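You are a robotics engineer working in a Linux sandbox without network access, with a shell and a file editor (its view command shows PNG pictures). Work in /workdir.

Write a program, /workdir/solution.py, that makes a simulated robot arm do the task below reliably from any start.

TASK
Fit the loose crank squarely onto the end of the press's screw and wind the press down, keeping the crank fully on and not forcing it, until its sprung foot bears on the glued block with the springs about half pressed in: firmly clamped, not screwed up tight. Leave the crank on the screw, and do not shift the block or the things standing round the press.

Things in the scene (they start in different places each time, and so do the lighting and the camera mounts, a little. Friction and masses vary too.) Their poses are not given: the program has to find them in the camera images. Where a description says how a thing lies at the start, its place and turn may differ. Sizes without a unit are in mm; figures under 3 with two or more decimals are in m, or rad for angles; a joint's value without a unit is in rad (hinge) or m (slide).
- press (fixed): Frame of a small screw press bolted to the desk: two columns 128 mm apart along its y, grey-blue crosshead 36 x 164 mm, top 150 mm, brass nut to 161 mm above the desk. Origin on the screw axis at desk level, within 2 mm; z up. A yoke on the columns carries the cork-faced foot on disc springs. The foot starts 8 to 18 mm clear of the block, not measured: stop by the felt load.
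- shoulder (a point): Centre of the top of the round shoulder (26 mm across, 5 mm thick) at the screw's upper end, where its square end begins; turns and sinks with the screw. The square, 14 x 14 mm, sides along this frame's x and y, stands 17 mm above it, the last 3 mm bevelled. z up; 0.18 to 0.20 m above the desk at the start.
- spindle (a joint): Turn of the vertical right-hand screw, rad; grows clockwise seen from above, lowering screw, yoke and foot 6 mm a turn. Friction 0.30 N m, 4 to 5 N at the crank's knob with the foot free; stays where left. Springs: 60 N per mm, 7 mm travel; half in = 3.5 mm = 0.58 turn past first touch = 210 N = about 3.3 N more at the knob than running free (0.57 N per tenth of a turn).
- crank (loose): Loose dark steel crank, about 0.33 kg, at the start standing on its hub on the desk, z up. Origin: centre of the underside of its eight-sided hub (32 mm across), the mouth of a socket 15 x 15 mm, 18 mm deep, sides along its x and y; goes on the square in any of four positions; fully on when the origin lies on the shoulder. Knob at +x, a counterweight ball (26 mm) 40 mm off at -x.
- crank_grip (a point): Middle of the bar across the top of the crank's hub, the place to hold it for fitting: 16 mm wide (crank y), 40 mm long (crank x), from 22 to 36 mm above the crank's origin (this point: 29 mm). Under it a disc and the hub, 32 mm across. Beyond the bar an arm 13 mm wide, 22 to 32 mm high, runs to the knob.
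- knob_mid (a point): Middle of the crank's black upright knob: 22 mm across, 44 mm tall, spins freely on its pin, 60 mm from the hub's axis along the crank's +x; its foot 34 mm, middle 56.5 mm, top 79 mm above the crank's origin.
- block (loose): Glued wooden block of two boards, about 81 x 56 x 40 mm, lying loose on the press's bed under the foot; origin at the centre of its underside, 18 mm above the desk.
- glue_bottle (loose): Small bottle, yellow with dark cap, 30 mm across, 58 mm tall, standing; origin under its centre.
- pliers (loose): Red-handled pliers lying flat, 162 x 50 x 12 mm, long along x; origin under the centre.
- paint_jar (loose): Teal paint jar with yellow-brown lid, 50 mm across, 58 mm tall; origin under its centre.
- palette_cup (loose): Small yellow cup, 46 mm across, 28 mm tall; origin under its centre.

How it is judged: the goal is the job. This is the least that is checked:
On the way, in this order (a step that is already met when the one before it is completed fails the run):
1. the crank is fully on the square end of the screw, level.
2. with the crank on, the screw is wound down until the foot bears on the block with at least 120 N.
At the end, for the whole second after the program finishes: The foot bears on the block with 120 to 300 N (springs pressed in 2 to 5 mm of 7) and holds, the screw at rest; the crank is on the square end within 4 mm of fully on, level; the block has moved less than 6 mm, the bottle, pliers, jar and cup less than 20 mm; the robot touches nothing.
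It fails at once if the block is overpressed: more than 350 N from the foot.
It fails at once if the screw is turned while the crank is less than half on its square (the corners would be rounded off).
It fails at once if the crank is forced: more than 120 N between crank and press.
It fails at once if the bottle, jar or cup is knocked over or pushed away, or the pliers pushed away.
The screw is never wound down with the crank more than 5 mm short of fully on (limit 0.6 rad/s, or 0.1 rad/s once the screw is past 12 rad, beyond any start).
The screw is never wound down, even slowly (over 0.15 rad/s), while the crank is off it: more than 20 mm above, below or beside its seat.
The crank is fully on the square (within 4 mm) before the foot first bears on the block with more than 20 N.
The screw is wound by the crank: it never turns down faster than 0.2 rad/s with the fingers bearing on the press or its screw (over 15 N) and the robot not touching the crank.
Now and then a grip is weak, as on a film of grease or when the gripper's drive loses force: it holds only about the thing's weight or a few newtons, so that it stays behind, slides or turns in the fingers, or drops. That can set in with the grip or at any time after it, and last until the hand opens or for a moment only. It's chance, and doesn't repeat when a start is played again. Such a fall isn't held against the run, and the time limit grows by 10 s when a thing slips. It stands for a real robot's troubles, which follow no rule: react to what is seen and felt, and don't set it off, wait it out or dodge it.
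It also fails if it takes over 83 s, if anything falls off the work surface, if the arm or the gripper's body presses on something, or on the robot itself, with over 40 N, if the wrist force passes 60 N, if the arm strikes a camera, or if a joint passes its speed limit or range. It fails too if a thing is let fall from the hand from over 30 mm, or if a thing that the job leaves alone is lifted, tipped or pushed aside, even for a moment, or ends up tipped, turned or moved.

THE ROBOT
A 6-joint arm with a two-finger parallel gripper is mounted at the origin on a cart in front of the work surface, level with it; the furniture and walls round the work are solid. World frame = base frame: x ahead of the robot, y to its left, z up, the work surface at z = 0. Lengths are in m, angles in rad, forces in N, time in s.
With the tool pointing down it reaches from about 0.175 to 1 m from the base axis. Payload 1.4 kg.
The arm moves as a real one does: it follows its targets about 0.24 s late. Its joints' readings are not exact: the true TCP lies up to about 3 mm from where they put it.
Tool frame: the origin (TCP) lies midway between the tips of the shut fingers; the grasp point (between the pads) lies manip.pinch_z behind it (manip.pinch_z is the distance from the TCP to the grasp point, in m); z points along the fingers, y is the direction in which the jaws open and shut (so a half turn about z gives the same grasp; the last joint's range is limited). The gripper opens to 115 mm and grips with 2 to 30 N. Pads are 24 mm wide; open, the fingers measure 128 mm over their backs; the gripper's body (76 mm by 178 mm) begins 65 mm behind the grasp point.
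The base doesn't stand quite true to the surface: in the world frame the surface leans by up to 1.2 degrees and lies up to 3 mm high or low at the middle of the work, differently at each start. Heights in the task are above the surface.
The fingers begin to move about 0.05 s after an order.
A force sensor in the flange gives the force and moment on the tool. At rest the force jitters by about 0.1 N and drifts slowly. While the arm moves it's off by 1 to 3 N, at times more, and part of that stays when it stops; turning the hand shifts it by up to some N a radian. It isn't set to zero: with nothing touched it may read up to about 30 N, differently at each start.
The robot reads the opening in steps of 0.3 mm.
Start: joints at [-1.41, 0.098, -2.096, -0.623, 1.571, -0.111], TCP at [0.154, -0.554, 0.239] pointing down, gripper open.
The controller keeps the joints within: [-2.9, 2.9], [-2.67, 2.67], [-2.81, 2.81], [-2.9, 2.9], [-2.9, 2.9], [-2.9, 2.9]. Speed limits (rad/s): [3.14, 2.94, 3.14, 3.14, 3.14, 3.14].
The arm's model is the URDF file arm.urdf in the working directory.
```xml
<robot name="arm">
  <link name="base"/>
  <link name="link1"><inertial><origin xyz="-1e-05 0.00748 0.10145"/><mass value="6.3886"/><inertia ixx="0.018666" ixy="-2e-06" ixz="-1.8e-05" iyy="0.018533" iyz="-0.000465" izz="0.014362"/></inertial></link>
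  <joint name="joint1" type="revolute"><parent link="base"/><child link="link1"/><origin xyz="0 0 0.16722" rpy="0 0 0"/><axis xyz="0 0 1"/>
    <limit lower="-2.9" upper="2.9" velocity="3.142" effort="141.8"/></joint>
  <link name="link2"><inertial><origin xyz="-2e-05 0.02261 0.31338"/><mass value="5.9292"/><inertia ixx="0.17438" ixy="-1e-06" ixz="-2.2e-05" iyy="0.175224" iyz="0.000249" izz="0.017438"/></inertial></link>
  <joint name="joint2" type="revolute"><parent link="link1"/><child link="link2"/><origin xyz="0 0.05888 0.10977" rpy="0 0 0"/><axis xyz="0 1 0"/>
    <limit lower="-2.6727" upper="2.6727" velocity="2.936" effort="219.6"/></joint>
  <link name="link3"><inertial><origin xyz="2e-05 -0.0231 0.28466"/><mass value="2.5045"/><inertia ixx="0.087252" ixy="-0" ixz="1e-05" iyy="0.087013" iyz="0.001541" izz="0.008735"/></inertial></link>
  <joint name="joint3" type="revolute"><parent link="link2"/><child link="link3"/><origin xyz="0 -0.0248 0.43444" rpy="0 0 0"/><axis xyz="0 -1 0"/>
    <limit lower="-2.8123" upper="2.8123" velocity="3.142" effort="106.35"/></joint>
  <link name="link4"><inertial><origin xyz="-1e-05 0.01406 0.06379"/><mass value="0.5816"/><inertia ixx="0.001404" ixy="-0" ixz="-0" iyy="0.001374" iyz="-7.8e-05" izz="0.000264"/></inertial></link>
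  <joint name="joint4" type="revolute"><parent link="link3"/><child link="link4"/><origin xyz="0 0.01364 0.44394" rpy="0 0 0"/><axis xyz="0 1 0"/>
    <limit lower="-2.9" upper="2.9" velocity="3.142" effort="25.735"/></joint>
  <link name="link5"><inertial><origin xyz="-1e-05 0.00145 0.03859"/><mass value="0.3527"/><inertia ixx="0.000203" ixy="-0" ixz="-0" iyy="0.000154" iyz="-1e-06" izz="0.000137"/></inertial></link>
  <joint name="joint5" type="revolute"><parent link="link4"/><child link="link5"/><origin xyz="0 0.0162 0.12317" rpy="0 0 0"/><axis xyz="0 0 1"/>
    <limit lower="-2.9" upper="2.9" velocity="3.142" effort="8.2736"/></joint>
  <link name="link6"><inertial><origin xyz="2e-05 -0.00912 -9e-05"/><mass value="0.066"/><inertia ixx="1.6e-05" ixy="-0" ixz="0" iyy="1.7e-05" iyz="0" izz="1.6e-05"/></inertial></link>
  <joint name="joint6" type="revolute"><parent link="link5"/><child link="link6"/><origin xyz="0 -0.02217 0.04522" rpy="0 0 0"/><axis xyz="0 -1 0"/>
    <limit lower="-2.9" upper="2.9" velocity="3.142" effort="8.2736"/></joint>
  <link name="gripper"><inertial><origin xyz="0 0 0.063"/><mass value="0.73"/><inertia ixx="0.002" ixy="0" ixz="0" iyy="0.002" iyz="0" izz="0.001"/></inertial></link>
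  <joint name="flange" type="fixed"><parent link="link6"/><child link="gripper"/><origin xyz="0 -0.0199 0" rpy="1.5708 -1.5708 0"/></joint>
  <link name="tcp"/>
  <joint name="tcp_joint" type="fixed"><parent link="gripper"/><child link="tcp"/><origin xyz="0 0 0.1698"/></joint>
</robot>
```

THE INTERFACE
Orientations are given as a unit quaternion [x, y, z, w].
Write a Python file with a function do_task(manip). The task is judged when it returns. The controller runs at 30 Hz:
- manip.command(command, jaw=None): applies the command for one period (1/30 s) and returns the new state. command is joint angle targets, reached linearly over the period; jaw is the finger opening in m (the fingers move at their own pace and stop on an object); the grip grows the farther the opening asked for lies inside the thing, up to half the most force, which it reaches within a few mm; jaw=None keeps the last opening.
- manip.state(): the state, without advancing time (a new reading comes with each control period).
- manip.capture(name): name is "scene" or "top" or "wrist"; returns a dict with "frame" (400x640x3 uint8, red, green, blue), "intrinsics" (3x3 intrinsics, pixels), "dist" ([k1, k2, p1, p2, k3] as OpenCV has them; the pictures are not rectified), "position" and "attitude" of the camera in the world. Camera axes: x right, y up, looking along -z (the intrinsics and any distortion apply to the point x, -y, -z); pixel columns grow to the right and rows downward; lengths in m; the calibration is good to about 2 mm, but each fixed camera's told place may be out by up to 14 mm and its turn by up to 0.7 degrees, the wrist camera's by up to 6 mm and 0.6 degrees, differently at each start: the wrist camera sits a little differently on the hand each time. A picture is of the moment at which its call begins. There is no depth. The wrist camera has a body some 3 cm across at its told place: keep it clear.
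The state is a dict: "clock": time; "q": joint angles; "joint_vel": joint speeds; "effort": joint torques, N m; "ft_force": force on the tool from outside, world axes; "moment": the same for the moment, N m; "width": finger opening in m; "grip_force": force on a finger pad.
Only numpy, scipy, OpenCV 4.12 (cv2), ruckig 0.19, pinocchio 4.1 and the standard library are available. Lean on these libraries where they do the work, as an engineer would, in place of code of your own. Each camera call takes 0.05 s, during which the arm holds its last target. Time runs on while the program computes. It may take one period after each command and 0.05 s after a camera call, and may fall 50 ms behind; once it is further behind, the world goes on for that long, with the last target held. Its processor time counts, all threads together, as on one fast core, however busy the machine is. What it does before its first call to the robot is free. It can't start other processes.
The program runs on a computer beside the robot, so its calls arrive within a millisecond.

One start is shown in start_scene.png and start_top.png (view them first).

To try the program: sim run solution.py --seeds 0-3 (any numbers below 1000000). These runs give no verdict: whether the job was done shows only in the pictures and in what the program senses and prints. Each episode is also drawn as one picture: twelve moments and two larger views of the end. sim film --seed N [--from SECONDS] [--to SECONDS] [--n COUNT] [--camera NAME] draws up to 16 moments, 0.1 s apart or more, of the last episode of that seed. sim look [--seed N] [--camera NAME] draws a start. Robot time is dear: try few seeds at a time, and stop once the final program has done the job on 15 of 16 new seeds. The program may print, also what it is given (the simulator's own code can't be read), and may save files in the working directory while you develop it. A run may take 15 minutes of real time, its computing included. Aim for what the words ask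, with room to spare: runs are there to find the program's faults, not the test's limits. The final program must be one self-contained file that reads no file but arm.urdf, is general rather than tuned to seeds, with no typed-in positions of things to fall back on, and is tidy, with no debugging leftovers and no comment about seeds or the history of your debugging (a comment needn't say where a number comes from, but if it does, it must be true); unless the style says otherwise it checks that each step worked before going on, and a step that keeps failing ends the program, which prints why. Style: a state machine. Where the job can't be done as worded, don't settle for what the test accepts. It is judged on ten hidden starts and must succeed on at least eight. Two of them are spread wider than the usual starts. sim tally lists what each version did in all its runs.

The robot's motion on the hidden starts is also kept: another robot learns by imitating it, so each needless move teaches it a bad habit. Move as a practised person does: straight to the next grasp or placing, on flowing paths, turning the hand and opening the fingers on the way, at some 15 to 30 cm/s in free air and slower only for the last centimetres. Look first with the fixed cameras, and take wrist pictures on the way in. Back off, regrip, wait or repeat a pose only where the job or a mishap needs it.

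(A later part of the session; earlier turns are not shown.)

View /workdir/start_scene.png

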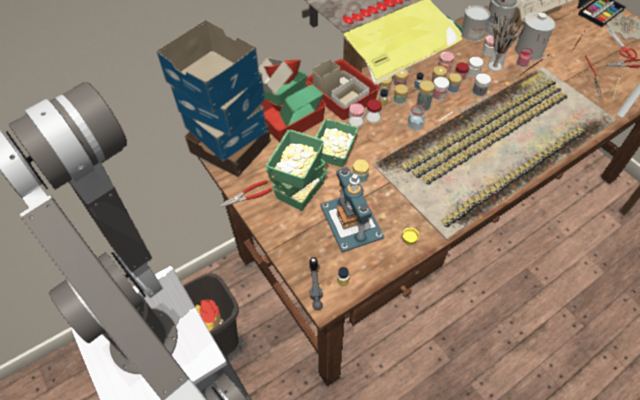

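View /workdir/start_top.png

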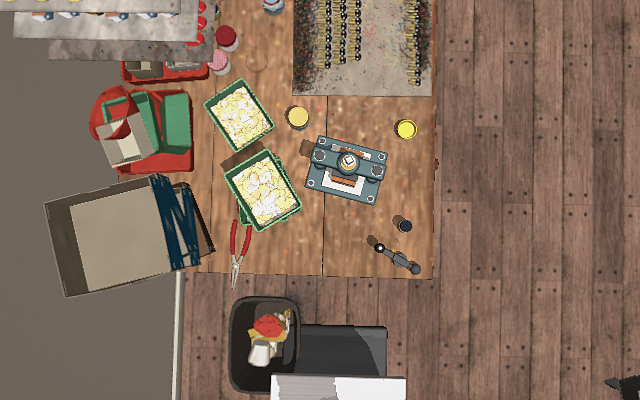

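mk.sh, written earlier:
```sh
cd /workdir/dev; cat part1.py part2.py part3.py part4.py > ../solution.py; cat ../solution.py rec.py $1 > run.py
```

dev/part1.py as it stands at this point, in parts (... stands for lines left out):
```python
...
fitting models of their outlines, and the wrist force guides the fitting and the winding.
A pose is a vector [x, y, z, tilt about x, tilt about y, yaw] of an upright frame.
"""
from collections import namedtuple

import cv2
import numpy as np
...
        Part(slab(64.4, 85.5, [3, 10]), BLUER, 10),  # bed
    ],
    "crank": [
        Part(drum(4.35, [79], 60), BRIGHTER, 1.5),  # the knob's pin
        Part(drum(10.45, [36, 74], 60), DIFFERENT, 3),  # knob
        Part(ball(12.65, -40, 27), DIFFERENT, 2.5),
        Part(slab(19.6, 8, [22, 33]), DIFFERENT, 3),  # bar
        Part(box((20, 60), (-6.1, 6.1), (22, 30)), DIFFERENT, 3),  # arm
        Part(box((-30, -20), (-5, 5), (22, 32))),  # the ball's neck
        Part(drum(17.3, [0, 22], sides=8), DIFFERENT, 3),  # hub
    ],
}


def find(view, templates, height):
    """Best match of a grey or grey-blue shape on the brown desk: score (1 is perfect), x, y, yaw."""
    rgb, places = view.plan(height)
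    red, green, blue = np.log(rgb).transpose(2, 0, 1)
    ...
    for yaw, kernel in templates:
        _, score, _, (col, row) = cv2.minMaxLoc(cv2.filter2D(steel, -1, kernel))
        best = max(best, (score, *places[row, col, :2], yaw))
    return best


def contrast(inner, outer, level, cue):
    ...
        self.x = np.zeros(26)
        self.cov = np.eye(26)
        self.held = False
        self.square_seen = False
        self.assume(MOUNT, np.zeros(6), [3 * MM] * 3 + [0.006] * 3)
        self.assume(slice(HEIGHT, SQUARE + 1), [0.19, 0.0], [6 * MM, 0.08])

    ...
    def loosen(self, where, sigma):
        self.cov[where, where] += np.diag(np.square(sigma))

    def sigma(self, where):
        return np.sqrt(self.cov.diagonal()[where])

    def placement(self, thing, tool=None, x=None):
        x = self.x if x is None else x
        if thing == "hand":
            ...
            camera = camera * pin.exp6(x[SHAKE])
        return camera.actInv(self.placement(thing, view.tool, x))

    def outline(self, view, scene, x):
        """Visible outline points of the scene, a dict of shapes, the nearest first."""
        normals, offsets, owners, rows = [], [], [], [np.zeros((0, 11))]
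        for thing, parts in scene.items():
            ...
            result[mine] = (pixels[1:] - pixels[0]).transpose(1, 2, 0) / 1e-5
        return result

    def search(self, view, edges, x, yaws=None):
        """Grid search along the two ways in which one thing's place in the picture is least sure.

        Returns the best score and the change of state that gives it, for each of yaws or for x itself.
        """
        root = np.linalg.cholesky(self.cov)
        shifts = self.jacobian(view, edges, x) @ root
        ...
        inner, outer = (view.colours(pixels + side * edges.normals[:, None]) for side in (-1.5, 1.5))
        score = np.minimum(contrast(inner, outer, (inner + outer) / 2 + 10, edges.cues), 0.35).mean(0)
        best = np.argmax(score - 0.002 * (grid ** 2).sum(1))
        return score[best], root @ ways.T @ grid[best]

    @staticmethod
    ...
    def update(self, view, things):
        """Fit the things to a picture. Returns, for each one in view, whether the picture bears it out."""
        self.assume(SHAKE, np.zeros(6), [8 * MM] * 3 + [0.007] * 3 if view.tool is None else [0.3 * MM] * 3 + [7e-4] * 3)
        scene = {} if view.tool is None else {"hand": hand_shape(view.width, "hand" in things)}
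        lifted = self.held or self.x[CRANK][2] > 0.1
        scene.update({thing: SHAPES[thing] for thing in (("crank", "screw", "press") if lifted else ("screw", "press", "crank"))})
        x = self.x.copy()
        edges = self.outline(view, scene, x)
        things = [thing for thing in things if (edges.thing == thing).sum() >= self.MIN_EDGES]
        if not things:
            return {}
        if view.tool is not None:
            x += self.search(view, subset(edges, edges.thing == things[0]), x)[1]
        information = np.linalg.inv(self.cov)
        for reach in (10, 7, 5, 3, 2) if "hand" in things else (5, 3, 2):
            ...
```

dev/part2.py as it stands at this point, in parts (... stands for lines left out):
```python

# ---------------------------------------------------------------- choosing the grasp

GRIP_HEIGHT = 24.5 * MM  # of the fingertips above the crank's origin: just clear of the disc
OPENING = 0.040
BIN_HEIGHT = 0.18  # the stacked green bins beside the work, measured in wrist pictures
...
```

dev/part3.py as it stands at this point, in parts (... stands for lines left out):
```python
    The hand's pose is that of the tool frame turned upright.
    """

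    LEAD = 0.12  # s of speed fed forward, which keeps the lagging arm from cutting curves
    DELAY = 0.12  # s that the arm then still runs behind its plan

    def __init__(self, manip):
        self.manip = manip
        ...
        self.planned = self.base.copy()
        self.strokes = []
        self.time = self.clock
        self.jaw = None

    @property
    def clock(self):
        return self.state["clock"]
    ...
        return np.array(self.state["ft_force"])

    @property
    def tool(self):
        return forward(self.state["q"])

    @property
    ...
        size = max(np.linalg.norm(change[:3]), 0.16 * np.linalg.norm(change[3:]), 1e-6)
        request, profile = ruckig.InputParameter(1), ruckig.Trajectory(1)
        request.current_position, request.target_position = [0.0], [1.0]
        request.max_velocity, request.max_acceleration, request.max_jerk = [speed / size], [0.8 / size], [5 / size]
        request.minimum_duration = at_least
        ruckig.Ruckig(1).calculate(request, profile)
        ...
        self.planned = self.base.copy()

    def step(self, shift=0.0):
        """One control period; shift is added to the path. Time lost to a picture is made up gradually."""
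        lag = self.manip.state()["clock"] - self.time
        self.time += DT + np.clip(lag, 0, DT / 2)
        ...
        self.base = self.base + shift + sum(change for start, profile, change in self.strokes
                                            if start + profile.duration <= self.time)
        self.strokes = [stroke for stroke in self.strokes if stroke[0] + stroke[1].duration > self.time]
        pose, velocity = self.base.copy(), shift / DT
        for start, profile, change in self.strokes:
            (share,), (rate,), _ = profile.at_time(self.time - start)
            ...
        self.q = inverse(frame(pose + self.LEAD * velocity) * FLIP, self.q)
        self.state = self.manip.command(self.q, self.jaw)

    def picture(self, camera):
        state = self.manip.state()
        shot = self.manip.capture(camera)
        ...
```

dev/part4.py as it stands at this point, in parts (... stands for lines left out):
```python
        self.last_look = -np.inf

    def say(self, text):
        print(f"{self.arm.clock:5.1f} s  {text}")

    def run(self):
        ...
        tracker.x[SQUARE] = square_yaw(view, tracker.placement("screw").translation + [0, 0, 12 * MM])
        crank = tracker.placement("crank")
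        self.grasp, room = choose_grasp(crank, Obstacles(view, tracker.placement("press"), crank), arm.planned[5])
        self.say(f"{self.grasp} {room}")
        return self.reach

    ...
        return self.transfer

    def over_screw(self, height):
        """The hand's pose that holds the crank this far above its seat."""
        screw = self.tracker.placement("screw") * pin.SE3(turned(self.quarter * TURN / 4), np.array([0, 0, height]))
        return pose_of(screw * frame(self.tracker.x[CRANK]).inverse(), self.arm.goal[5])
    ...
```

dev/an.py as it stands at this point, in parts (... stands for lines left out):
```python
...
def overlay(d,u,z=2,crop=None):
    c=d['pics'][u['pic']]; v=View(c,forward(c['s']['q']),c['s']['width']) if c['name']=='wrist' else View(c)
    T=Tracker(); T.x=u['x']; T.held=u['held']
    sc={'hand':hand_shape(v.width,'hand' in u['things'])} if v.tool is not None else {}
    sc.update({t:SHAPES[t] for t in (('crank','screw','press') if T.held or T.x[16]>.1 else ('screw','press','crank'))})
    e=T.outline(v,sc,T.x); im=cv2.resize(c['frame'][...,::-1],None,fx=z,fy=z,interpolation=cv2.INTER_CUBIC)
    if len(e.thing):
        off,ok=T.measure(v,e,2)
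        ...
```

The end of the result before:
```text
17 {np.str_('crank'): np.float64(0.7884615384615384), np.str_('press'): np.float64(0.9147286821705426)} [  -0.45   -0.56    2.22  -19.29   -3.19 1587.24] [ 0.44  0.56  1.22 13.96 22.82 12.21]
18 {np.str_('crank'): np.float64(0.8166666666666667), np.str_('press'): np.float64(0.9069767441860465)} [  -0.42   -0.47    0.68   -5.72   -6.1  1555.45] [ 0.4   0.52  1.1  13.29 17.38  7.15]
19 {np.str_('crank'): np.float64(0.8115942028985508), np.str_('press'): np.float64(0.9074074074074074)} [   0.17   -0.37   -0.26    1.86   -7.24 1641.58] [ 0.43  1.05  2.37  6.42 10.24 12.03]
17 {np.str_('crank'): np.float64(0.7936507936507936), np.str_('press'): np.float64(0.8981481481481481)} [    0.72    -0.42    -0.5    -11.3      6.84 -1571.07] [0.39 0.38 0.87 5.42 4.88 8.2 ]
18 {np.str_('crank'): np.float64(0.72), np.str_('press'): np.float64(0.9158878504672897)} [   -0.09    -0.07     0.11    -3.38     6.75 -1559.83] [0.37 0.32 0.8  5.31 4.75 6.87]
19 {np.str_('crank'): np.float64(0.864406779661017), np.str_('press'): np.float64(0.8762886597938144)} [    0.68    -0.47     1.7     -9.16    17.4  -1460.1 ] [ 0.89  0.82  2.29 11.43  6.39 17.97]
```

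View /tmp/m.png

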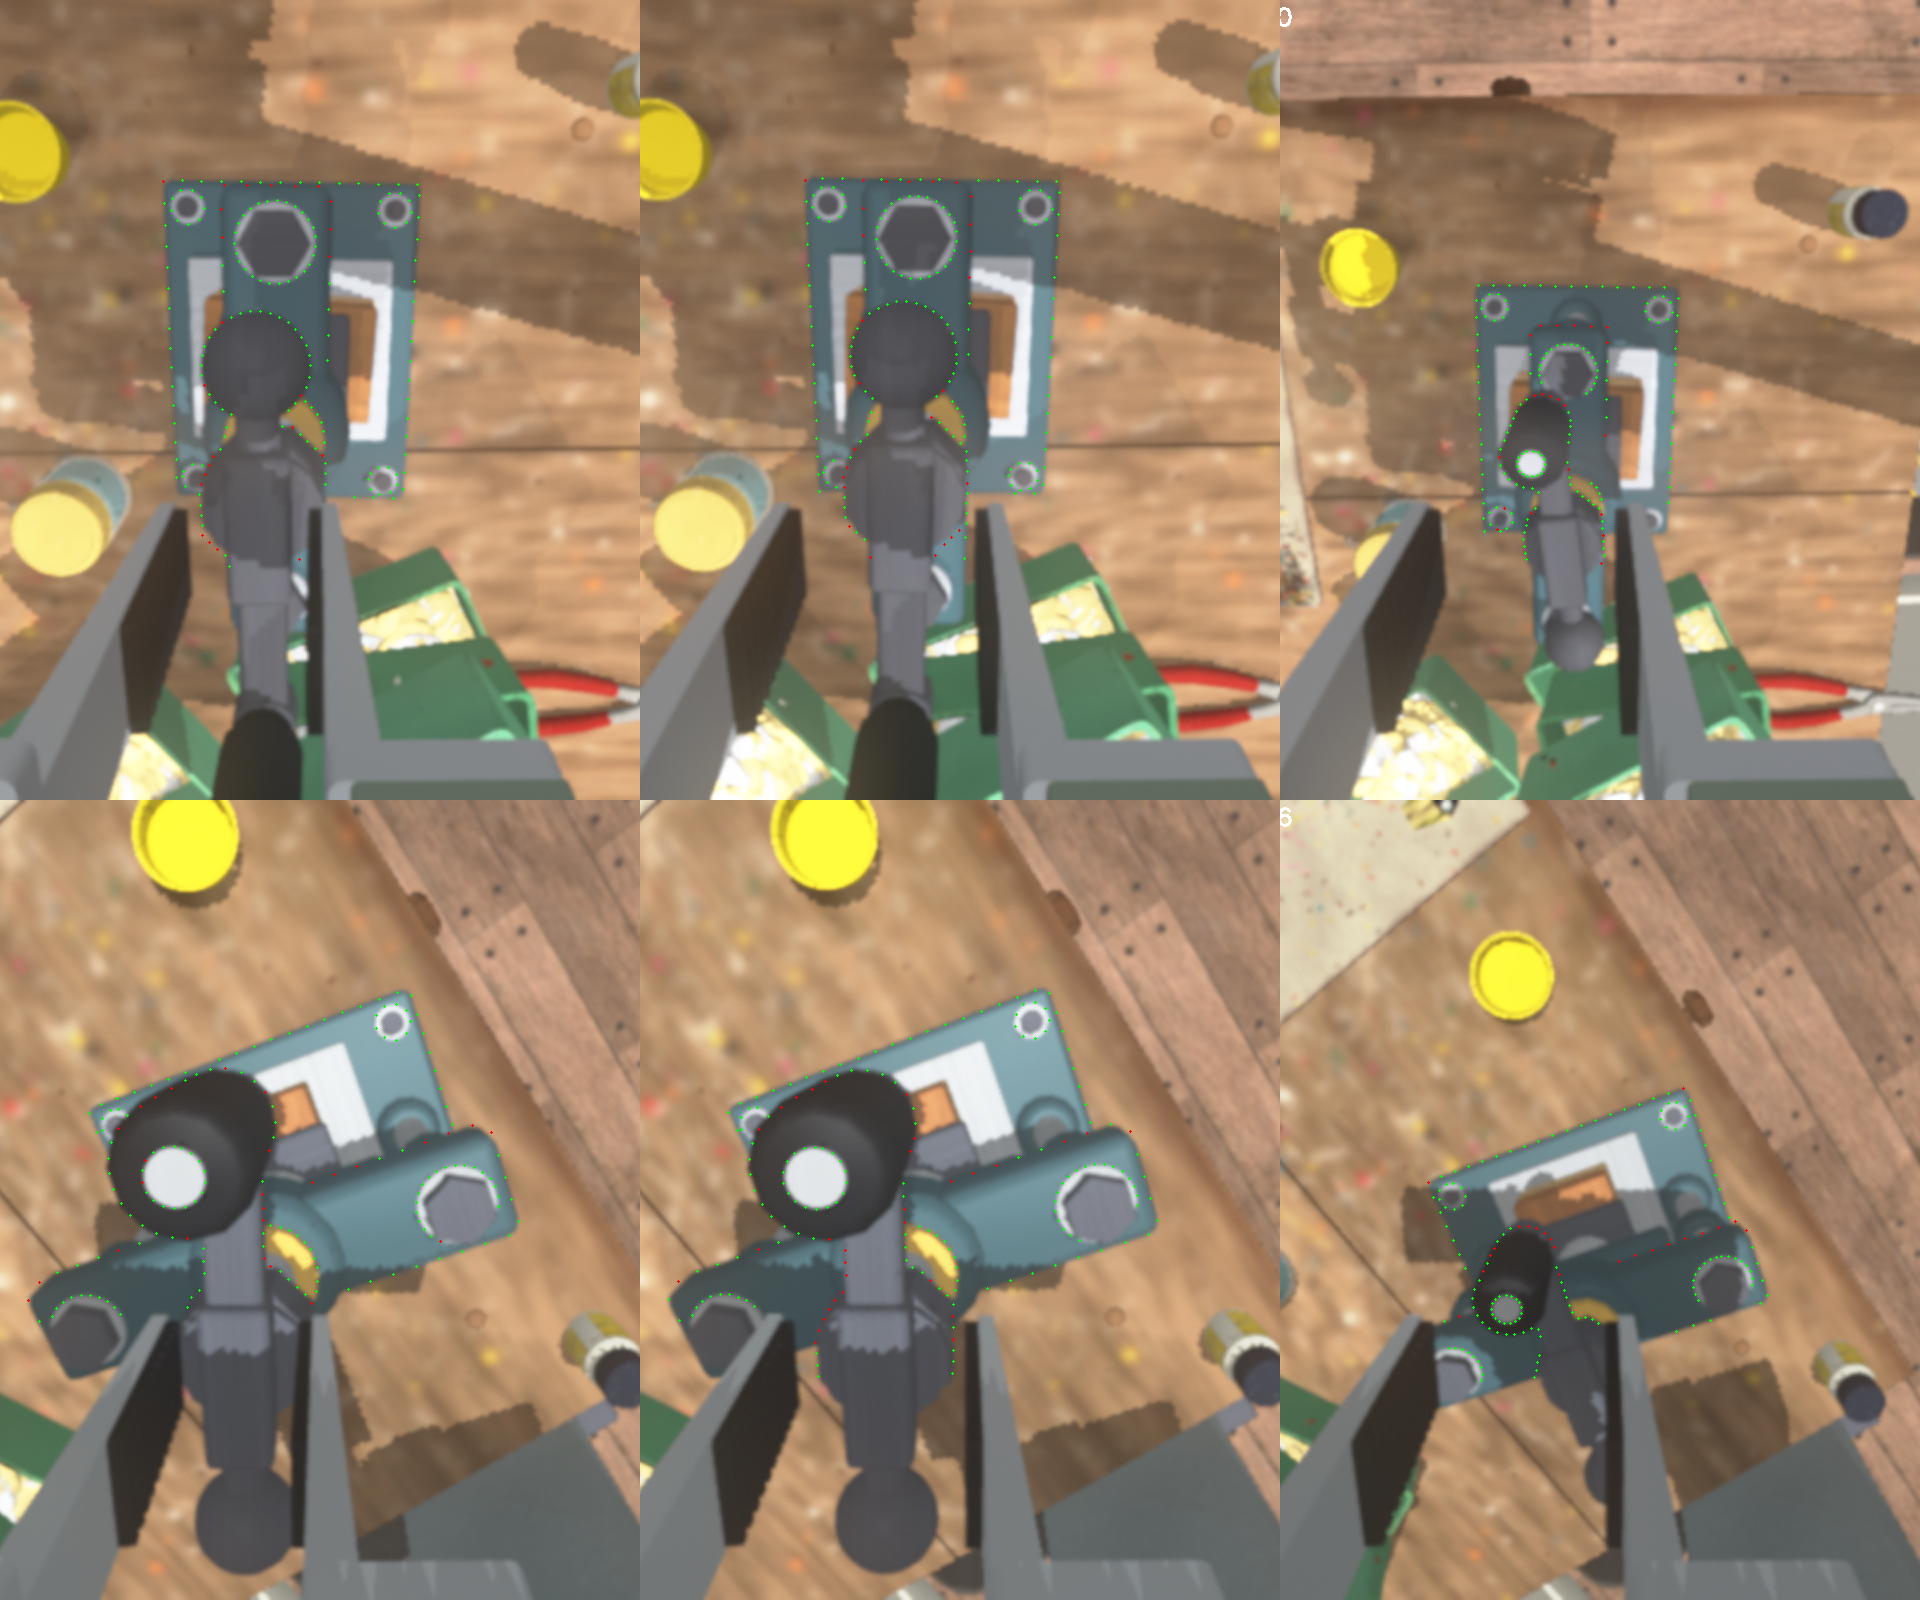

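```bash
cd /workdir/dev; python - <<'E'
s=open('part1.py').read()
s=s.replace("drum(4.35, [79], 60)","drum(4.27, [79], 60)").replace("ball(12.65,","ball(12.74,").replace("(-6.1, 6.1)","(-6.3, 6.3)").replace("drum(17.3, [0, 22]","drum(17.4, [0, 22]").replace("drum(10.45,","drum(10.5,")
s=s.replace("        self.square_seen = False\n","")
s=s.replace('''    def search(self, view, edges, x, yaws=None):
        """Grid search along the two ways in which one thing's place in the picture is least sure.

        Returns the best score and the change of state that gives it, for each of yaws or for x itself.
        """''','''    def search(self, view, edges, x):
        """The change of state that fits best on a grid along the two ways in which the edges are least sure."""''')
s=s.replace("return score[best], root @ ways.T @ grid[best]","return root @ ways.T @ grid[best]").replace("things[0]), x)[1]","things[0]), x)")
s=s.replace('''    def sigma(self, where):
        return np.sqrt(self.cov.diagonal()[where])

''','')
s=s.replace("from collections import namedtuple\n","import copy\nfrom collections import Counter, deque, namedtuple\n")
s=s.replace('''        scene = {} if view.tool is None else {"hand": hand_shape(view.width, "hand" in things)}
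        lifted = self.held or self.x[CRANK][2] > 0.1
        scene.update({thing: SHAPES[thing] for thing in (("crank", "screw", "press") if lifted else ("screw", "press", "crank"))})
''','''        scene = self.scene(view, "hand" in things)
''')
s=s.replace('''    def outline(self, view, scene, x):''','''    def scene(self, view, with_pads=False):
        """The shapes in a view, the nearest first."""
        aloft = self.held or self.x[CRANK][2] > 0.1
        order = ("crank", "screw", "press") if aloft else ("screw", "press", "crank")
        hand = {} if view.tool is None else {"hand": hand_shape(view.width, with_pads)}
        return hand | {thing: SHAPES[thing] for thing in order}

    def outline(self, view, scene, x):''').replace('"""Visible outline points of the scene, a dict of shapes, the nearest first."""','"""The visible points on the outlines of the scene\'s parts."""')
s+='''
    def follow_slip(self, view):
        """Check the held crank against a picture: 'firm', 'moved' (its pose is then updated) or 'unseen'."""
        trial = copy.deepcopy(self)
        trial.loosen(CRANK, [1.5 * MM, 0.3 * MM, 2.5 * MM, 0.005, 0.06, 0.01])
        if not trial.update(view, ["crank"]).get("crank"):
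            return "unseen"
        edges = self.outline(view, self.scene(view), self.x)
        edges = subset(edges, edges.thing == "crank")
        shifts = view.pixels(carry(trial.in_camera("crank", view, trial.x), edges.points)) - edges.pixels
        if np.sqrt(np.mean((shifts * edges.normals).sum(1) ** 2)) < 1.0:
            return "firm"
        self.assume(CRANK, trial.x[CRANK], np.sqrt(trial.cov.diagonal()[CRANK]))
        return "moved"
'''
open('part1.py','w').write(s)
s=open('part2.py').read()
s=s.replace("GRIP_HEIGHT = 24.5 * MM","GRIP_HEIGHT = 25 * MM")
open('part2.py','w').write(s)
s=open('part3.py').read()
s=s.replace('''    LEAD = 0.12  # s of speed fed forward, which keeps the lagging arm from cutting curves
    DELAY = 0.12  # s that the arm then still runs behind its plan
''','''    LEAD = 0.12  # s of a steered motion's speed fed forward, which keeps the lagging arm from cutting curves
''')
s=s.replace("[0.8 / size], [5 / size]","[0.7 / size], [3 / size]")
s=s.replace("        self.jaw = None\n","        self.jaw = None\n        self.forces = deque([self.force], maxlen=10)\n")
s=s.replace('''    @property
    def tool(self):''','''    @property
    def bumped(self):
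        """Whether the force has just jumped by more than the sensor's own errors can explain."""
        return np.linalg.norm(self.forces[-1] - self.forces[0]) > 12

    @property
    def tool(self):''')
a=s.index("        pose, velocity = self.base.copy()"); b=s.index("    def picture")
s=s[:a]+'''        self.planned = self.base + sum(profile.at_time(self.time - start)[0][0] * change
                                       for start, profile, change in self.strokes)
        self.q = inverse(frame(self.planned + self.LEAD / DT * shift) * FLIP, self.q)
        self.state = self.manip.command(self.q, self.jaw)
        self.forces.append(self.force)

    def wait(self, seconds):
        for _ in range(round(seconds / DT)):
            self.step()

    def coast(self, until=0.0):
        """Carry on until the strokes have this many seconds left."""
        while self.time_left > until:
            self.step()

    def arrive(self, within):
        """Finish the strokes and let the lagging hand come this near their end."""
        self.coast()
        deadline = self.clock + 0.6
        while np.linalg.norm(self.pose[:3] - self.planned[:3]) > within and self.clock < deadline:
            self.step()

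    def close_on(self, size):
        """Grip something of this size; returns whether it is held firmly."""
        deadline = self.clock + 0.4 + (self.width - size) / 0.15
        self.jaw = size - 9 * MM
        while self.state["grip_force"] < 12 and self.clock < deadline:
            self.step()
        return self.holds(size)

    def holds(self, size):
        return abs(self.width - size) < 2 * MM and self.state["grip_force"] > 8

    def open(self):
        """Start to open the jaws, and carry on until they have let go."""
        self.jaw = OPENING
        deadline = self.clock + 0.6
        while self.width < 26 * MM and self.clock < deadline:
            self.step()

'''+s[b:]
s=s.replace('"""One control period; shift is added to the path. Time lost to a picture is made up gradually."""','"""One control period; shift steers the path. Time lost to a picture is made up gradually."""')
open('part3.py','w').write(s)
E
cat > part4.py <<'E'


# ---------------------------------------------------------------- the load on the crank

RADIUS = 60 * MM  # of the knob's circle
THREAD = 6 * MM / TURN  # descent per rad
LOAD_SLOPE = 5.7 / TURN  # N more at the knob per rad, once the foot touches
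HALF_PRESSED = 0.58 * TURN  # past first touch


class LoadGauge:
    """Finds the angle at which the foot touched, from the push on the knob along the way.

    The push is level while the screw runs free and rises at a known slope after that. An error in the
    sensor's zero shows as a wave of one period a turn, and is fitted along with it.
    """

    def __init__(self):
        self.samples = []

    def add(self, angle, push):
        self.samples.append((angle, push))

    def forget_after(self, angle):
        self.samples = [sample for sample in self.samples if sample[0] < angle]

    def touch(self):
        """The likeliest angle of first touch; the latest angle while no load shows."""
        if not self.samples or self.samples[-1][0] < 0.8 * TURN:
            return np.inf
        angles, pushes = np.array(self.samples).T
        recent = angles > angles[-1] - 2.2 * TURN
        angles, pushes = angles[recent], pushes[recent]
        touches = np.linspace(max(angles[-1] - 1.2 * TURN, 0.6 * TURN), angles[-1], 120)
        free = pushes[:, None] - LOAD_SLOPE * np.maximum(angles[:, None] - touches, 0)
        terms = np.vstack([np.c_[np.ones_like(angles), np.cos(angles), np.sin(angles)], 2 * np.eye(3)[1:]])
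        misfit = np.linalg.lstsq(terms, np.vstack([free, np.zeros((2, len(touches)))]), rcond=None)[1]
        return touches[misfit.argmin()]


# ---------------------------------------------------------------- the job

BAR, KNOB = 16 * MM, 22 * MM  # widths between the pads
SQUARE_HEIGHT = 17 * MM
KNOB_GRIP_HEIGHT = 43 * MM  # of the fingertips above the crank's origin: clear of its bar and ball
CLEAR_HEIGHT = 0.24  # of the fingertips, to pass over everything near the press
FIT_OFFSETS = [(0, 0, 0), (0, 0, 0), (1.5, 0, 0), (-1.5, 0, 0), (0, 1.5, 0), (0, -1.5, 0),
               (1.5, 1.5, 3), (-1.5, -1.5, -3), (1.5, -1.5, -3), (-1.5, 1.5, 3)]  # mm, mm, degrees


def raised(pose, height):
    return pose + np.array([0, 0, height, 0, 0, 0])


class Job:
    """The state machine. Each state is a method that checks its outcome and returns the next state."""

    MAX_VISITS = {"fit": len(FIT_OFFSETS), "take_knob": 8, "wind": 8, "find_knob": 8}

    def __init__(self, manip):
        self.arm = Arm(manip)
        self.tracker = Tracker()
        self.gauge = LoadGauge()
        self.visits = Counter()
        self.trouble = "nothing went wrong"
        self.last_picture = -np.inf
        self.home = self.arm.goal
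        self.grasp = None
        self.pick_pose = self.grip_pose = None  # the hand where it took the crank; the crank in the hand
        self.quarter = 0  # which of its four positions on the square the crank takes
        self.square_sightings = 0
        self.wound = 0.0  # the screw's turn so far
        self.force_zero = None

    def run(self):
        state = self.calibrate
        while state:
            name = state.__name__
            self.visits[name] += 1
            if self.visits[name] > self.MAX_VISITS.get(name, 5):
                raise Failure(f"step '{name}' keeps failing: {self.trouble}")
            self.say(name)
            state = state()

    def say(self, text):
        print(f"{self.arm.clock:5.1f} s  {text}")

    def mishap(self, trouble, state):
        self.trouble = trouble
        self.say(trouble)
        return state

    def picture_due(self):
        return self.arm.clock - self.last_picture > 0.26

    def picture(self):
        self.last_picture = self.arm.clock
        return self.arm.picture("wrist")

    def look(self, *things, view=None):
        """Fit the things to a wrist picture; returns those that it bears out."""
        self.tracker.loosen(PRESS, [0.1 * MM] * 3 + [2e-4] * 3)  # the joints' errors change along the way
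        seen = self.tracker.update(view or self.picture(), things)
        self.square_sightings += seen.get("screw", False)
        return {thing for thing in seen if seen[thing]}

    # ---- fetching the crank

    def calibrate(self):
        """Find how the wrist camera sits on the hand, from the pads in its picture."""
        if "hand" not in self.look("hand"):
            self.tracker = Tracker()
            return self.mishap("the wrist camera doesn't show the pads", self.calibrate)
        return self.survey

    def survey(self):
        """Find the press and the crank with the top camera, and choose the grasp."""
        arm, tracker = self.arm, self.tracker
        view = arm.picture("top")
        tracker.held = False
        for where, templates, height in ((PRESS, BED_TEMPLATES, 0.02), (CRANK, CRANK_TEMPLATES, 0.03)):
            x, y, yaw = find(view, templates, height)
            tracker.assume(where, [x, y, 0, 0, 0, yaw], [0.05, 0.05, 4 * MM, 0.012, 0.012, 0.06])
        seen = tracker.update(view, ("press", "crank"))
        if not seen.get("press"):
            return self.mishap("the top camera doesn't show the press", self.survey)
        if not seen.get("crank"):
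            return self.mishap("the top camera doesn't show the crank standing on its hub", self.survey)
        view.camera = view.camera * pin.exp6(tracker.x[SHAKE])
        if not self.square_sightings:
            tracker.x[SQUARE] = square_yaw(view, tracker.placement("screw").translation + [0, 0, 12 * MM])
        crank = tracker.placement("crank")
        self.grasp, room = choose_grasp(crank, Obstacles(view, tracker.placement("press"), crank), arm.goal[5])
        self.say(f"{self.grasp} {room}")
        return self.reach

    def reach(self):
        """Go over the crank and down round its bar, correcting the aim by wrist pictures on the way."""
        arm, tracker = self.arm, self.tracker
        yaw = wrap(tracker.x[CRANK][5] + self.grasp.side)

        def target(height=0.0):
            return raised(pose_of(tracker.placement("crank") * self.grasp.tool() * FLIP, yaw), height)

        arm.jaw = self.grasp.opening
        height = max(arm.goal[2] - target()[2], 0.0)
        arm.move(target(height), 0.3)
        sightings = int(height < 0.13)
        for lower, speed, overlap in ((0.13, 0.2, 0.55), (0.01, 0.2, 0.5), (0.0, 0.04, 0.3), (None, None, 0.0)):
            while arm.time_left > overlap or (height <= 0.13 and not sightings):
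                arm.step()
                away = arm.pose - target()
                if away[2] < 0.13 and arm.bumped:
                    arm.halt()
                    return self.mishap("the hand met something on its way down", self.stand_back)
                if self.picture_due() and np.hypot(*away[:2]) < 0.12 and away[2] > 0.05:
                    if "crank" in self.look("crank", "press", "screw"):
                        sightings += 1
                        arm.move(target(height), 0.1, at_least=0.3)
                    elif not sightings and not arm.strokes:
                        return self.mishap("the wrist camera doesn't show the crank on its hub", self.stand_back)
            if lower is not None and lower < height:
                height = lower
                arm.move(target(height), speed)
        arm.arrive(2.5 * MM)
        return self.grip

    def grip(self):
        """Close on the bar and measure how the crank sits in the hand."""
        arm, tracker = self.arm, self.tracker
        firm = arm.close_on(BAR)
        self.pick_pose = arm.goal
        held = pose_of((arm.tool * FLIP).actInv(tracker.placement("crank")), self.grasp.side)
        held[[1, 3, 5]] = 0, 0, self.grasp.side  # the jaws centre the bar and set it square
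        tracker.held = True
        tracker.assume(CRANK, held, [0.7 * MM + abs(self.grasp.shift) / 8, 0.4 * MM, 0.3 * MM, 0.006, 0.003, 0.02])
        self.grip_pose = held
        if not firm:
            return self.mishap("the grip on the bar isn't firm", self.find_again)
        if "crank" not in self.look("crank"):
            return self.mishap("the crank doesn't sit square in the hand", self.find_again)
        self.grip_pose = tracker.x[CRANK].copy()
        return self.lift

    def over_screw(self, height):
        """The hand's pose that holds the crank this far above its seat."""
        above = pin.SE3(turned(self.quarter * TURN / 4), np.array([0, 0, height]))
        return pose_of(self.tracker.placement("screw") * above * frame(self.tracker.x[CRANK]).inverse(), self.arm.goal[5])

    def choose_quarter(self):
        """The least turn of the hand that leaves the square in the camera's view beside the crank."""
        press, hand = self.tracker.x[PRESS], self.arm.goal
        heading = np.arctan2(*(press - hand)[1::-1])
        costs = {}
        for self.quarter in range(4):
            yaw = self.over_screw(0)[5]
            if abs(yaw - np.arctan2(*press[1::-1])) < WRIST_RANGE:
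                costs[self.quarter] = abs(yaw - hand[5]) + 5 * max(0.6 - abs(np.sin(yaw - heading)), 0)
        self.quarter = min(costs, key=costs.get)

    def slipped(self, view=None):
        """Whether the grip has slackened, or the picture shows that the crank has shifted too far to go on."""
        if not self.arm.holds(BAR):
            return True
        if view is None or self.tracker.follow_slip(view) != "moved":
            return False
        self.say("the crank has shifted in the fingers")
        change = abs(self.tracker.x[CRANK] - self.grip_pose)
        return change[:3].max() > 3 * MM or change[3:].max() > 0.08

    def lift(self):
        """Raise the crank straight up from among the things round it."""
        arm = self.arm
        self.choose_quarter()
        arm.move(raised(arm.goal, self.over_screw(SQUARE_HEIGHT + 0.025)[2] - arm.goal[2]), 0.25)
        while arm.planned[2] < self.pick_pose[2] + 0.16:
            arm.step()
            if self.slipped(self.picture() if self.picture_due() else None):
                return self.mishap("the crank slips", self.set_down)
        return self.transfer

    def transfer(self):
        """Bring the crank over the screw, measuring the square on the way."""
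        arm = self.arm
        arm.move(self.over_screw(SQUARE_HEIGHT + 0.018), 0.2)
        while arm.time_left > 0.2:
            arm.step()
            view = self.picture() if self.picture_due() else None
            if self.slipped(view):
                return self.mishap("the crank slips", self.set_down)
            if view and self.look("press", "screw", view=view):
                arm.move(self.over_screw(SQUARE_HEIGHT + 0.018), 0.1, at_least=min(arm.time_left, 0.3))
        return self.fit if self.square_sightings else self.mishap("the square hasn't been seen yet", self.peek)

    def peek(self):
        """Move the crank to one side, so that the camera sees the square."""
        arm = self.arm
        aside = frame(self.over_screw(SQUARE_HEIGHT + 0.025)) * pin.SE3(np.eye(3), np.array([0, 0.05, 0]))
        arm.move(pose_of(aside, arm.goal[5]), 0.2)
        arm.arrive(5 * MM)
        self.tracker.loosen(slice(HEIGHT, SQUARE + 1), [2 * MM, 0.08])
        self.look("screw", "press")
        return self.transfer

    # ---- fitting it

    def fit(self):
        """Lower the socket over the square, yielding sideways to it, until the hub lands on the shoulder."""
        arm = self.arm
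        x, y, yaw = FIT_OFFSETS[self.visits["fit"] - 1]
        offset = np.array([x * MM, y * MM, 0, 0, 0, np.radians(yaw)])
        axis = self.tracker.placement("screw").rotation[:, 2]
        arm.move(self.over_screw((arm.goal - self.over_screw(0))[2]) + offset, 0.05)
        zero, speed, pressed, deadline = arm.force, 0.0, 0, arm.clock + 6
        while arm.clock < deadline:
            gap = (arm.pose - self.over_screw(0))[2]
            ahead = (arm.goal - self.over_screw(0))[2]
            free = gap > SQUARE_HEIGHT + 3 * MM
            if self.slipped(self.picture() if free and self.picture_due() else None):
                return self.mishap("the crank slips", self.set_down if gap > SQUARE_HEIGHT - 5 * MM else self.let_go)
            if free:
                zero = np.mean(arm.forces, axis=0)
            force = arm.force - zero
            pressed = pressed + 1 if force[2] > 4 else 0
            if gap < 3 * MM and pressed or gap < -2.5 * MM:
                return self.let_go
            if pressed > 10 or force[2] > 25:
                break
            wanted = np.interp(ahead / MM, [1, 4, 11, 14, 19, 30], [9, 30, 30, 12, 12, 50]) * MM
            miss = arm.pose - self.over_screw(gap) - offset
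            if SQUARE_HEIGHT < ahead < SQUARE_HEIGHT + 4 * MM and free and (np.hypot(*miss[:2]) > 0.6 * MM or abs(miss[5]) > 0.02):
                wanted = 0.0
            speed = min(wanted * np.clip(1 - (force[2] - 1.5) / 5, -0.5, 1), speed + 0.3 * DT)
            sideways = np.sign(force[:2]) * np.maximum(abs(force[:2]) - 1.5, 0) * 0.3 * MM * (not free)
            arm.step(np.r_[np.r_[sideways, 0] - speed * axis, 0, 0, 0] * DT)
        arm.halt()
        arm.move(self.over_screw(SQUARE_HEIGHT + 6 * MM), 0.06)
        arm.arrive(1 * MM)
        return self.mishap(f"the socket stuck {gap / MM:.0f} mm above its seat", self.peek if self.visits["fit"] == 1 else self.fit)

    def expect_on_screw(self, yaw, yaw_sigma, height_sigma):
        seat = pose_of(self.tracker.placement("screw"))
        self.tracker.held = False
        self.tracker.assume(CRANK, np.r_[seat[:5], yaw], [0.7 * MM, 0.7 * MM, height_sigma, 0.015, 0.015, yaw_sigma])

    def seated(self):
        """Whether the crank, as last seen, is fully on the square and level."""
        crank = pose_of(self.tracker.placement("screw").actInv(self.tracker.placement("crank")))
        self.say(f"on screw {crank*1e3}")
        return np.hypot(*crank[:2]) < 3 * MM and abs(crank[2]) < 3.5 * MM and np.hypot(*crank[3:5]) < 0.07

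    def let_go(self):
        """Leave the crank on the screw."""
        self.arm.halt()
        self.expect_on_screw(self.tracker.x[SQUARE] + self.quarter * TURN / 4, 0.03, 2.5 * MM)
        self.arm.open()
        return self.take_knob

    # ---- winding

    def at_knob(self, height=0.0):
        knob = carry(self.tracker.placement("crank"), np.array([RADIUS, 0, KNOB_GRIP_HEIGHT + height]))
        return np.r_[knob, self.tracker.x[PRESS][3:5], self.arm.goal[5]]

    def take_knob(self):
        """Slide the open fingers round the knob, see on the way that the crank is fully on, and grip."""
        arm = self.arm
        arm.move(self.at_knob(), 0.2)
        sightings = 0
        while arm.time_left > 0.1:
            arm.step()
            if arm.time_left > 0.2 and self.picture_due() and "crank" in self.look("crank", "press"):
                sightings += 1
                arm.move(self.at_knob(), 0.1, at_least=min(arm.time_left, 0.3))
        if not sightings or not self.seated():
            return self.mishap("the crank isn't seen fully on the square", self.find_knob)
        arm.arrive(2.5 * MM)
        if self.force_zero is None:
            self.force_zero = np.mean(list(arm.forces)[-3:], axis=0)
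        return self.wind if arm.close_on(KNOB) else self.mishap("the grip on the knob isn't firm", self.find_knob)

    def wind(self):
        """Lead the knob down its helix, yielding to loads across it, until the springs are half in."""
        arm, tracker = self.arm, self.tracker
        screw = tracker.placement("screw")
        first_yaw = wrap(tracker.x[CRANK][5] - tracker.x[SQUARE])
        first_angle = self.wound

        def radial(angle):
            return screw.rotation @ turned(first_yaw + first_angle - angle)[:, 0]

        up = screw.rotation[:, 2]
        planned = angle = first_angle
        rate, goal, sunk, stopped = 0.0, np.inf, 0.0, 0
        centre = arm.planned[:3] - RADIUS * radial(angle)
        while stopped < 6:
            if not arm.holds(KNOB):
                arm.halt()
                self.gauge.forget_after(angle - 0.5)
                self.record_turn(angle - first_angle)
                return self.mishap("the knob slips", self.find_knob)
            if angle > 4.5 * TURN:
                raise Failure("no load is felt, though the foot should have met the block by now")
            force = arm.force - self.force_zero
            outward = radial(angle)
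            if rate > 0.4 and angle > first_angle + 0.3:
                self.gauge.add(angle, force @ np.cross(up, outward))
                goal = self.gauge.touch() + HALF_PRESSED
            rate = min(rate + 4 * DT, 2.0, np.sqrt(2 * 1.5 * max(goal - planned, 0)))
            stopped = stopped + 1 if rate == 0 else 0
            give = 0.25 * MM * DT * (force @ outward) * outward
            rise = np.clip(0.25 * MM * DT * (force @ up - 2), -4 * MM - sunk, 2 * MM - sunk)
            centre, sunk = centre + give, sunk + rise
            along = RADIUS * (radial(planned + rate * DT) - radial(planned)) - THREAD * rate * DT * up
            planned += rate * DT
            arm.step(np.r_[along + give + rise * up, 0, 0, 0])
            lever = arm.tool.translation - centre
            angle += np.arctan2(lever @ np.cross(outward, up), lever @ outward)
        self.record_turn(angle - first_angle)
        past = (angle - self.gauge.touch()) / TURN
        self.say(f"wound {angle / TURN:.2f} turns, {past:.2f} past first touch: about {360 * past:.0f} N on the block")
        return self.leave

    def record_turn(self, angle):
        tracker = self.tracker
        self.wound += angle
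        tracker.x[HEIGHT] -= THREAD * angle
        tracker.x[SQUARE] -= angle
        self.expect_on_screw(tracker.x[CRANK][5] - angle, 0.06, 2 * MM)

    def leave(self):
        """Let go of the knob, rise clear of it, and see that the crank has stayed on."""
        arm = self.arm
        arm.open()
        arm.move(raised(arm.goal, 0.07), 0.2)
        arm.arrive(5 * MM)
        if "crank" not in self.look("crank", "press") or not self.seated():
            raise Failure("the press is wound down, but the crank isn't seen fully on the square")
        self.say("done")

    # ---- mishaps

    def find_knob(self):
        raise Failure("todo")

    def set_down(self):
        raise Failure("todo")

    def find_again(self):
        raise Failure("todo")

    def stand_back(self):
        raise Failure("todo")


def do_task(manip):
    try:
        Job(manip).run()
    except Failure as failure:
        print("Stopped:", failure)
E
python - <<'E'
s=open('part1.py').read()
s=s.replace('''desk: score (1 is perfect), x, y, yaw."""''','''desk: x, y and yaw."""''').replace("    return best\n","    return best[1:]\n")
open('part1.py','w').write(s)
s=open('an.py').read()
a=s.index("    sc={'hand'"); b=s.index("    e=T.outline")
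s=s[:a]+"    sc=T.scene(v,'hand' in u['things'])\n"+s[b:]
open('an.py','w').write(s)
E
sh mk.sh; cd ..; sim run dev/run.py --seeds 106,131,120,132
```

```text
seed 106: ran (21.63 s, 0.35 s of it while the program computed)
  peaks (forces smoothed over 0.04 s; joint_speed as a share of its limit): {'wrist_N': 12.6, 'joint_speed': 0.3}
  printed:
      0.0 s  calibrate
      0.0 s  survey
      0.0 s  Grasp(side=3.141592653589793, pitch=np.float64(0.0), shift=np.float64(0.0)) 0.02678759954869747
      0.0 s  reach
      4.7 s  grip
      5.0 s  lift
      6.0 s  transfer
      7.2 s  fit
      9.6 s  let_go
      9.7 s  take_knob
     10.5 s  on screw [   0.18   -0.68    1.2    -0.52    5.09 1573.67]
     11.0 s  wind
     19.2 s  wound 2.26 turns, 0.57 past first touch: about 207 N on the block
     19.2 s  leave
     20.3 s  on screw [   0.      0.14    0.08   -2.75   -4.06 1803.59]
     20.3 s  done
    data/r_21918538.pkl
seed 131: ran (28.36 s, 0.34 s of it while the program computed)
  peaks (forces smoothed over 0.04 s; joint_speed as a share of its limit): {'wrist_N': 22.37, 'joint_speed': 0.46}
  printed:
      0.0 s  calibrate
      0.0 s  survey
      0.0 s  Grasp(side=0.0, pitch=np.float64(0.0), shift=np.float64(-0.024)) 0.011200000531971455
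      0.0 s  reach
      4.8 s  grip
      5.3 s  lift
      6.3 s  transfer
      8.0 s  fit
     10.3 s  the socket stuck 11 mm above its seat
     10.3 s  peek
     11.2 s  transfer
     11.5 s  the crank has shifted in the fingers
     11.9 s  fit
     14.1 s  let_go
     14.2 s  take_knob
     15.0 s  on screw [  0.1   -0.1   -0.52  -1.84   0.22 -12.8 ]
     15.5 s  wind
     25.9 s  wound 3.00 turns, 0.57 past first touch: about 206 N on the block
     25.9 s  leave
     27.0 s  on screw [-0.02  0.3   0.51 -4.12 -3.79 80.09]
     27.0 s  done
    data/r_21921294.pkl
seed 120: ran (21.56 s, 0.38 s of it while the program computed)
  peaks (forces smoothed over 0.04 s; joint_speed as a share of its limit): {'wrist_N': 18.28, 'joint_speed': 0.43}
  printed:
      0.0 s  calibrate
      0.0 s  survey
      0.0 s  Grasp(side=0.0, pitch=np.float64(-0.17453292519943295), shift=np.float64(0.0)) 0.02200000174343586
      0.0 s  reach
      4.5 s  grip
      4.7 s  lift
      5.7 s  transfer
      7.1 s  fit
      8.9 s  let_go
      9.1 s  take_knob
      9.8 s  on screw [    0.57    -0.09     0.52    -0.53     3.64 -1582.77]
     10.3 s  wind
     19.1 s  wound 2.46 turns, 0.57 past first touch: about 207 N on the block
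     19.1 s  leave
     20.2 s  on screw [   -0.09     0.08     1.4      9.14     1.01 -1502.56]
     20.2 s  done
    data/r_21920615.pkl
seed 132: ran (24.11 s, 0.31 s of it while the program computed)
  peaks (forces smoothed over 0.04 s; joint_speed as a share of its limit): {'wrist_N': 13.58, 'joint_speed': 0.35}
  printed:
      0.0 s  calibrate
      0.0 s  survey
      0.0 s  Grasp(side=3.141592653589793, pitch=np.float64(0.0), shift=np.float64(0.03)) 0.006000000052154064
      0.0 s  reach
      4.6 s  grip
      5.2 s  lift
      6.2 s  transfer
      7.3 s  fit
      9.4 s  let_go
      9.5 s  take_knob
     10.3 s  on screw [-0.42 -0.26  1.41 -3.46  2.56 -3.18]
     10.8 s  wind
     21.7 s  wound 3.11 turns, 0.57 past first touch: about 206 N on the block
     21.7 s  leave
     22.8 s  on screw [-0.14  0.15  1.67  0.24  4.53 85.03]
     22.8 s  done
    data/r_21921090.pkl
seed 106 drawn, picture: /workdir/pics/film_11_106.png
seed 120 drawn, picture: /workdir/pics/film_11_120.png
seed 131 drawn, picture: /workdir/pics/film_11_131.png
seed 132 drawn, picture: /workdir/pics/film_11_132.png
4 run
```

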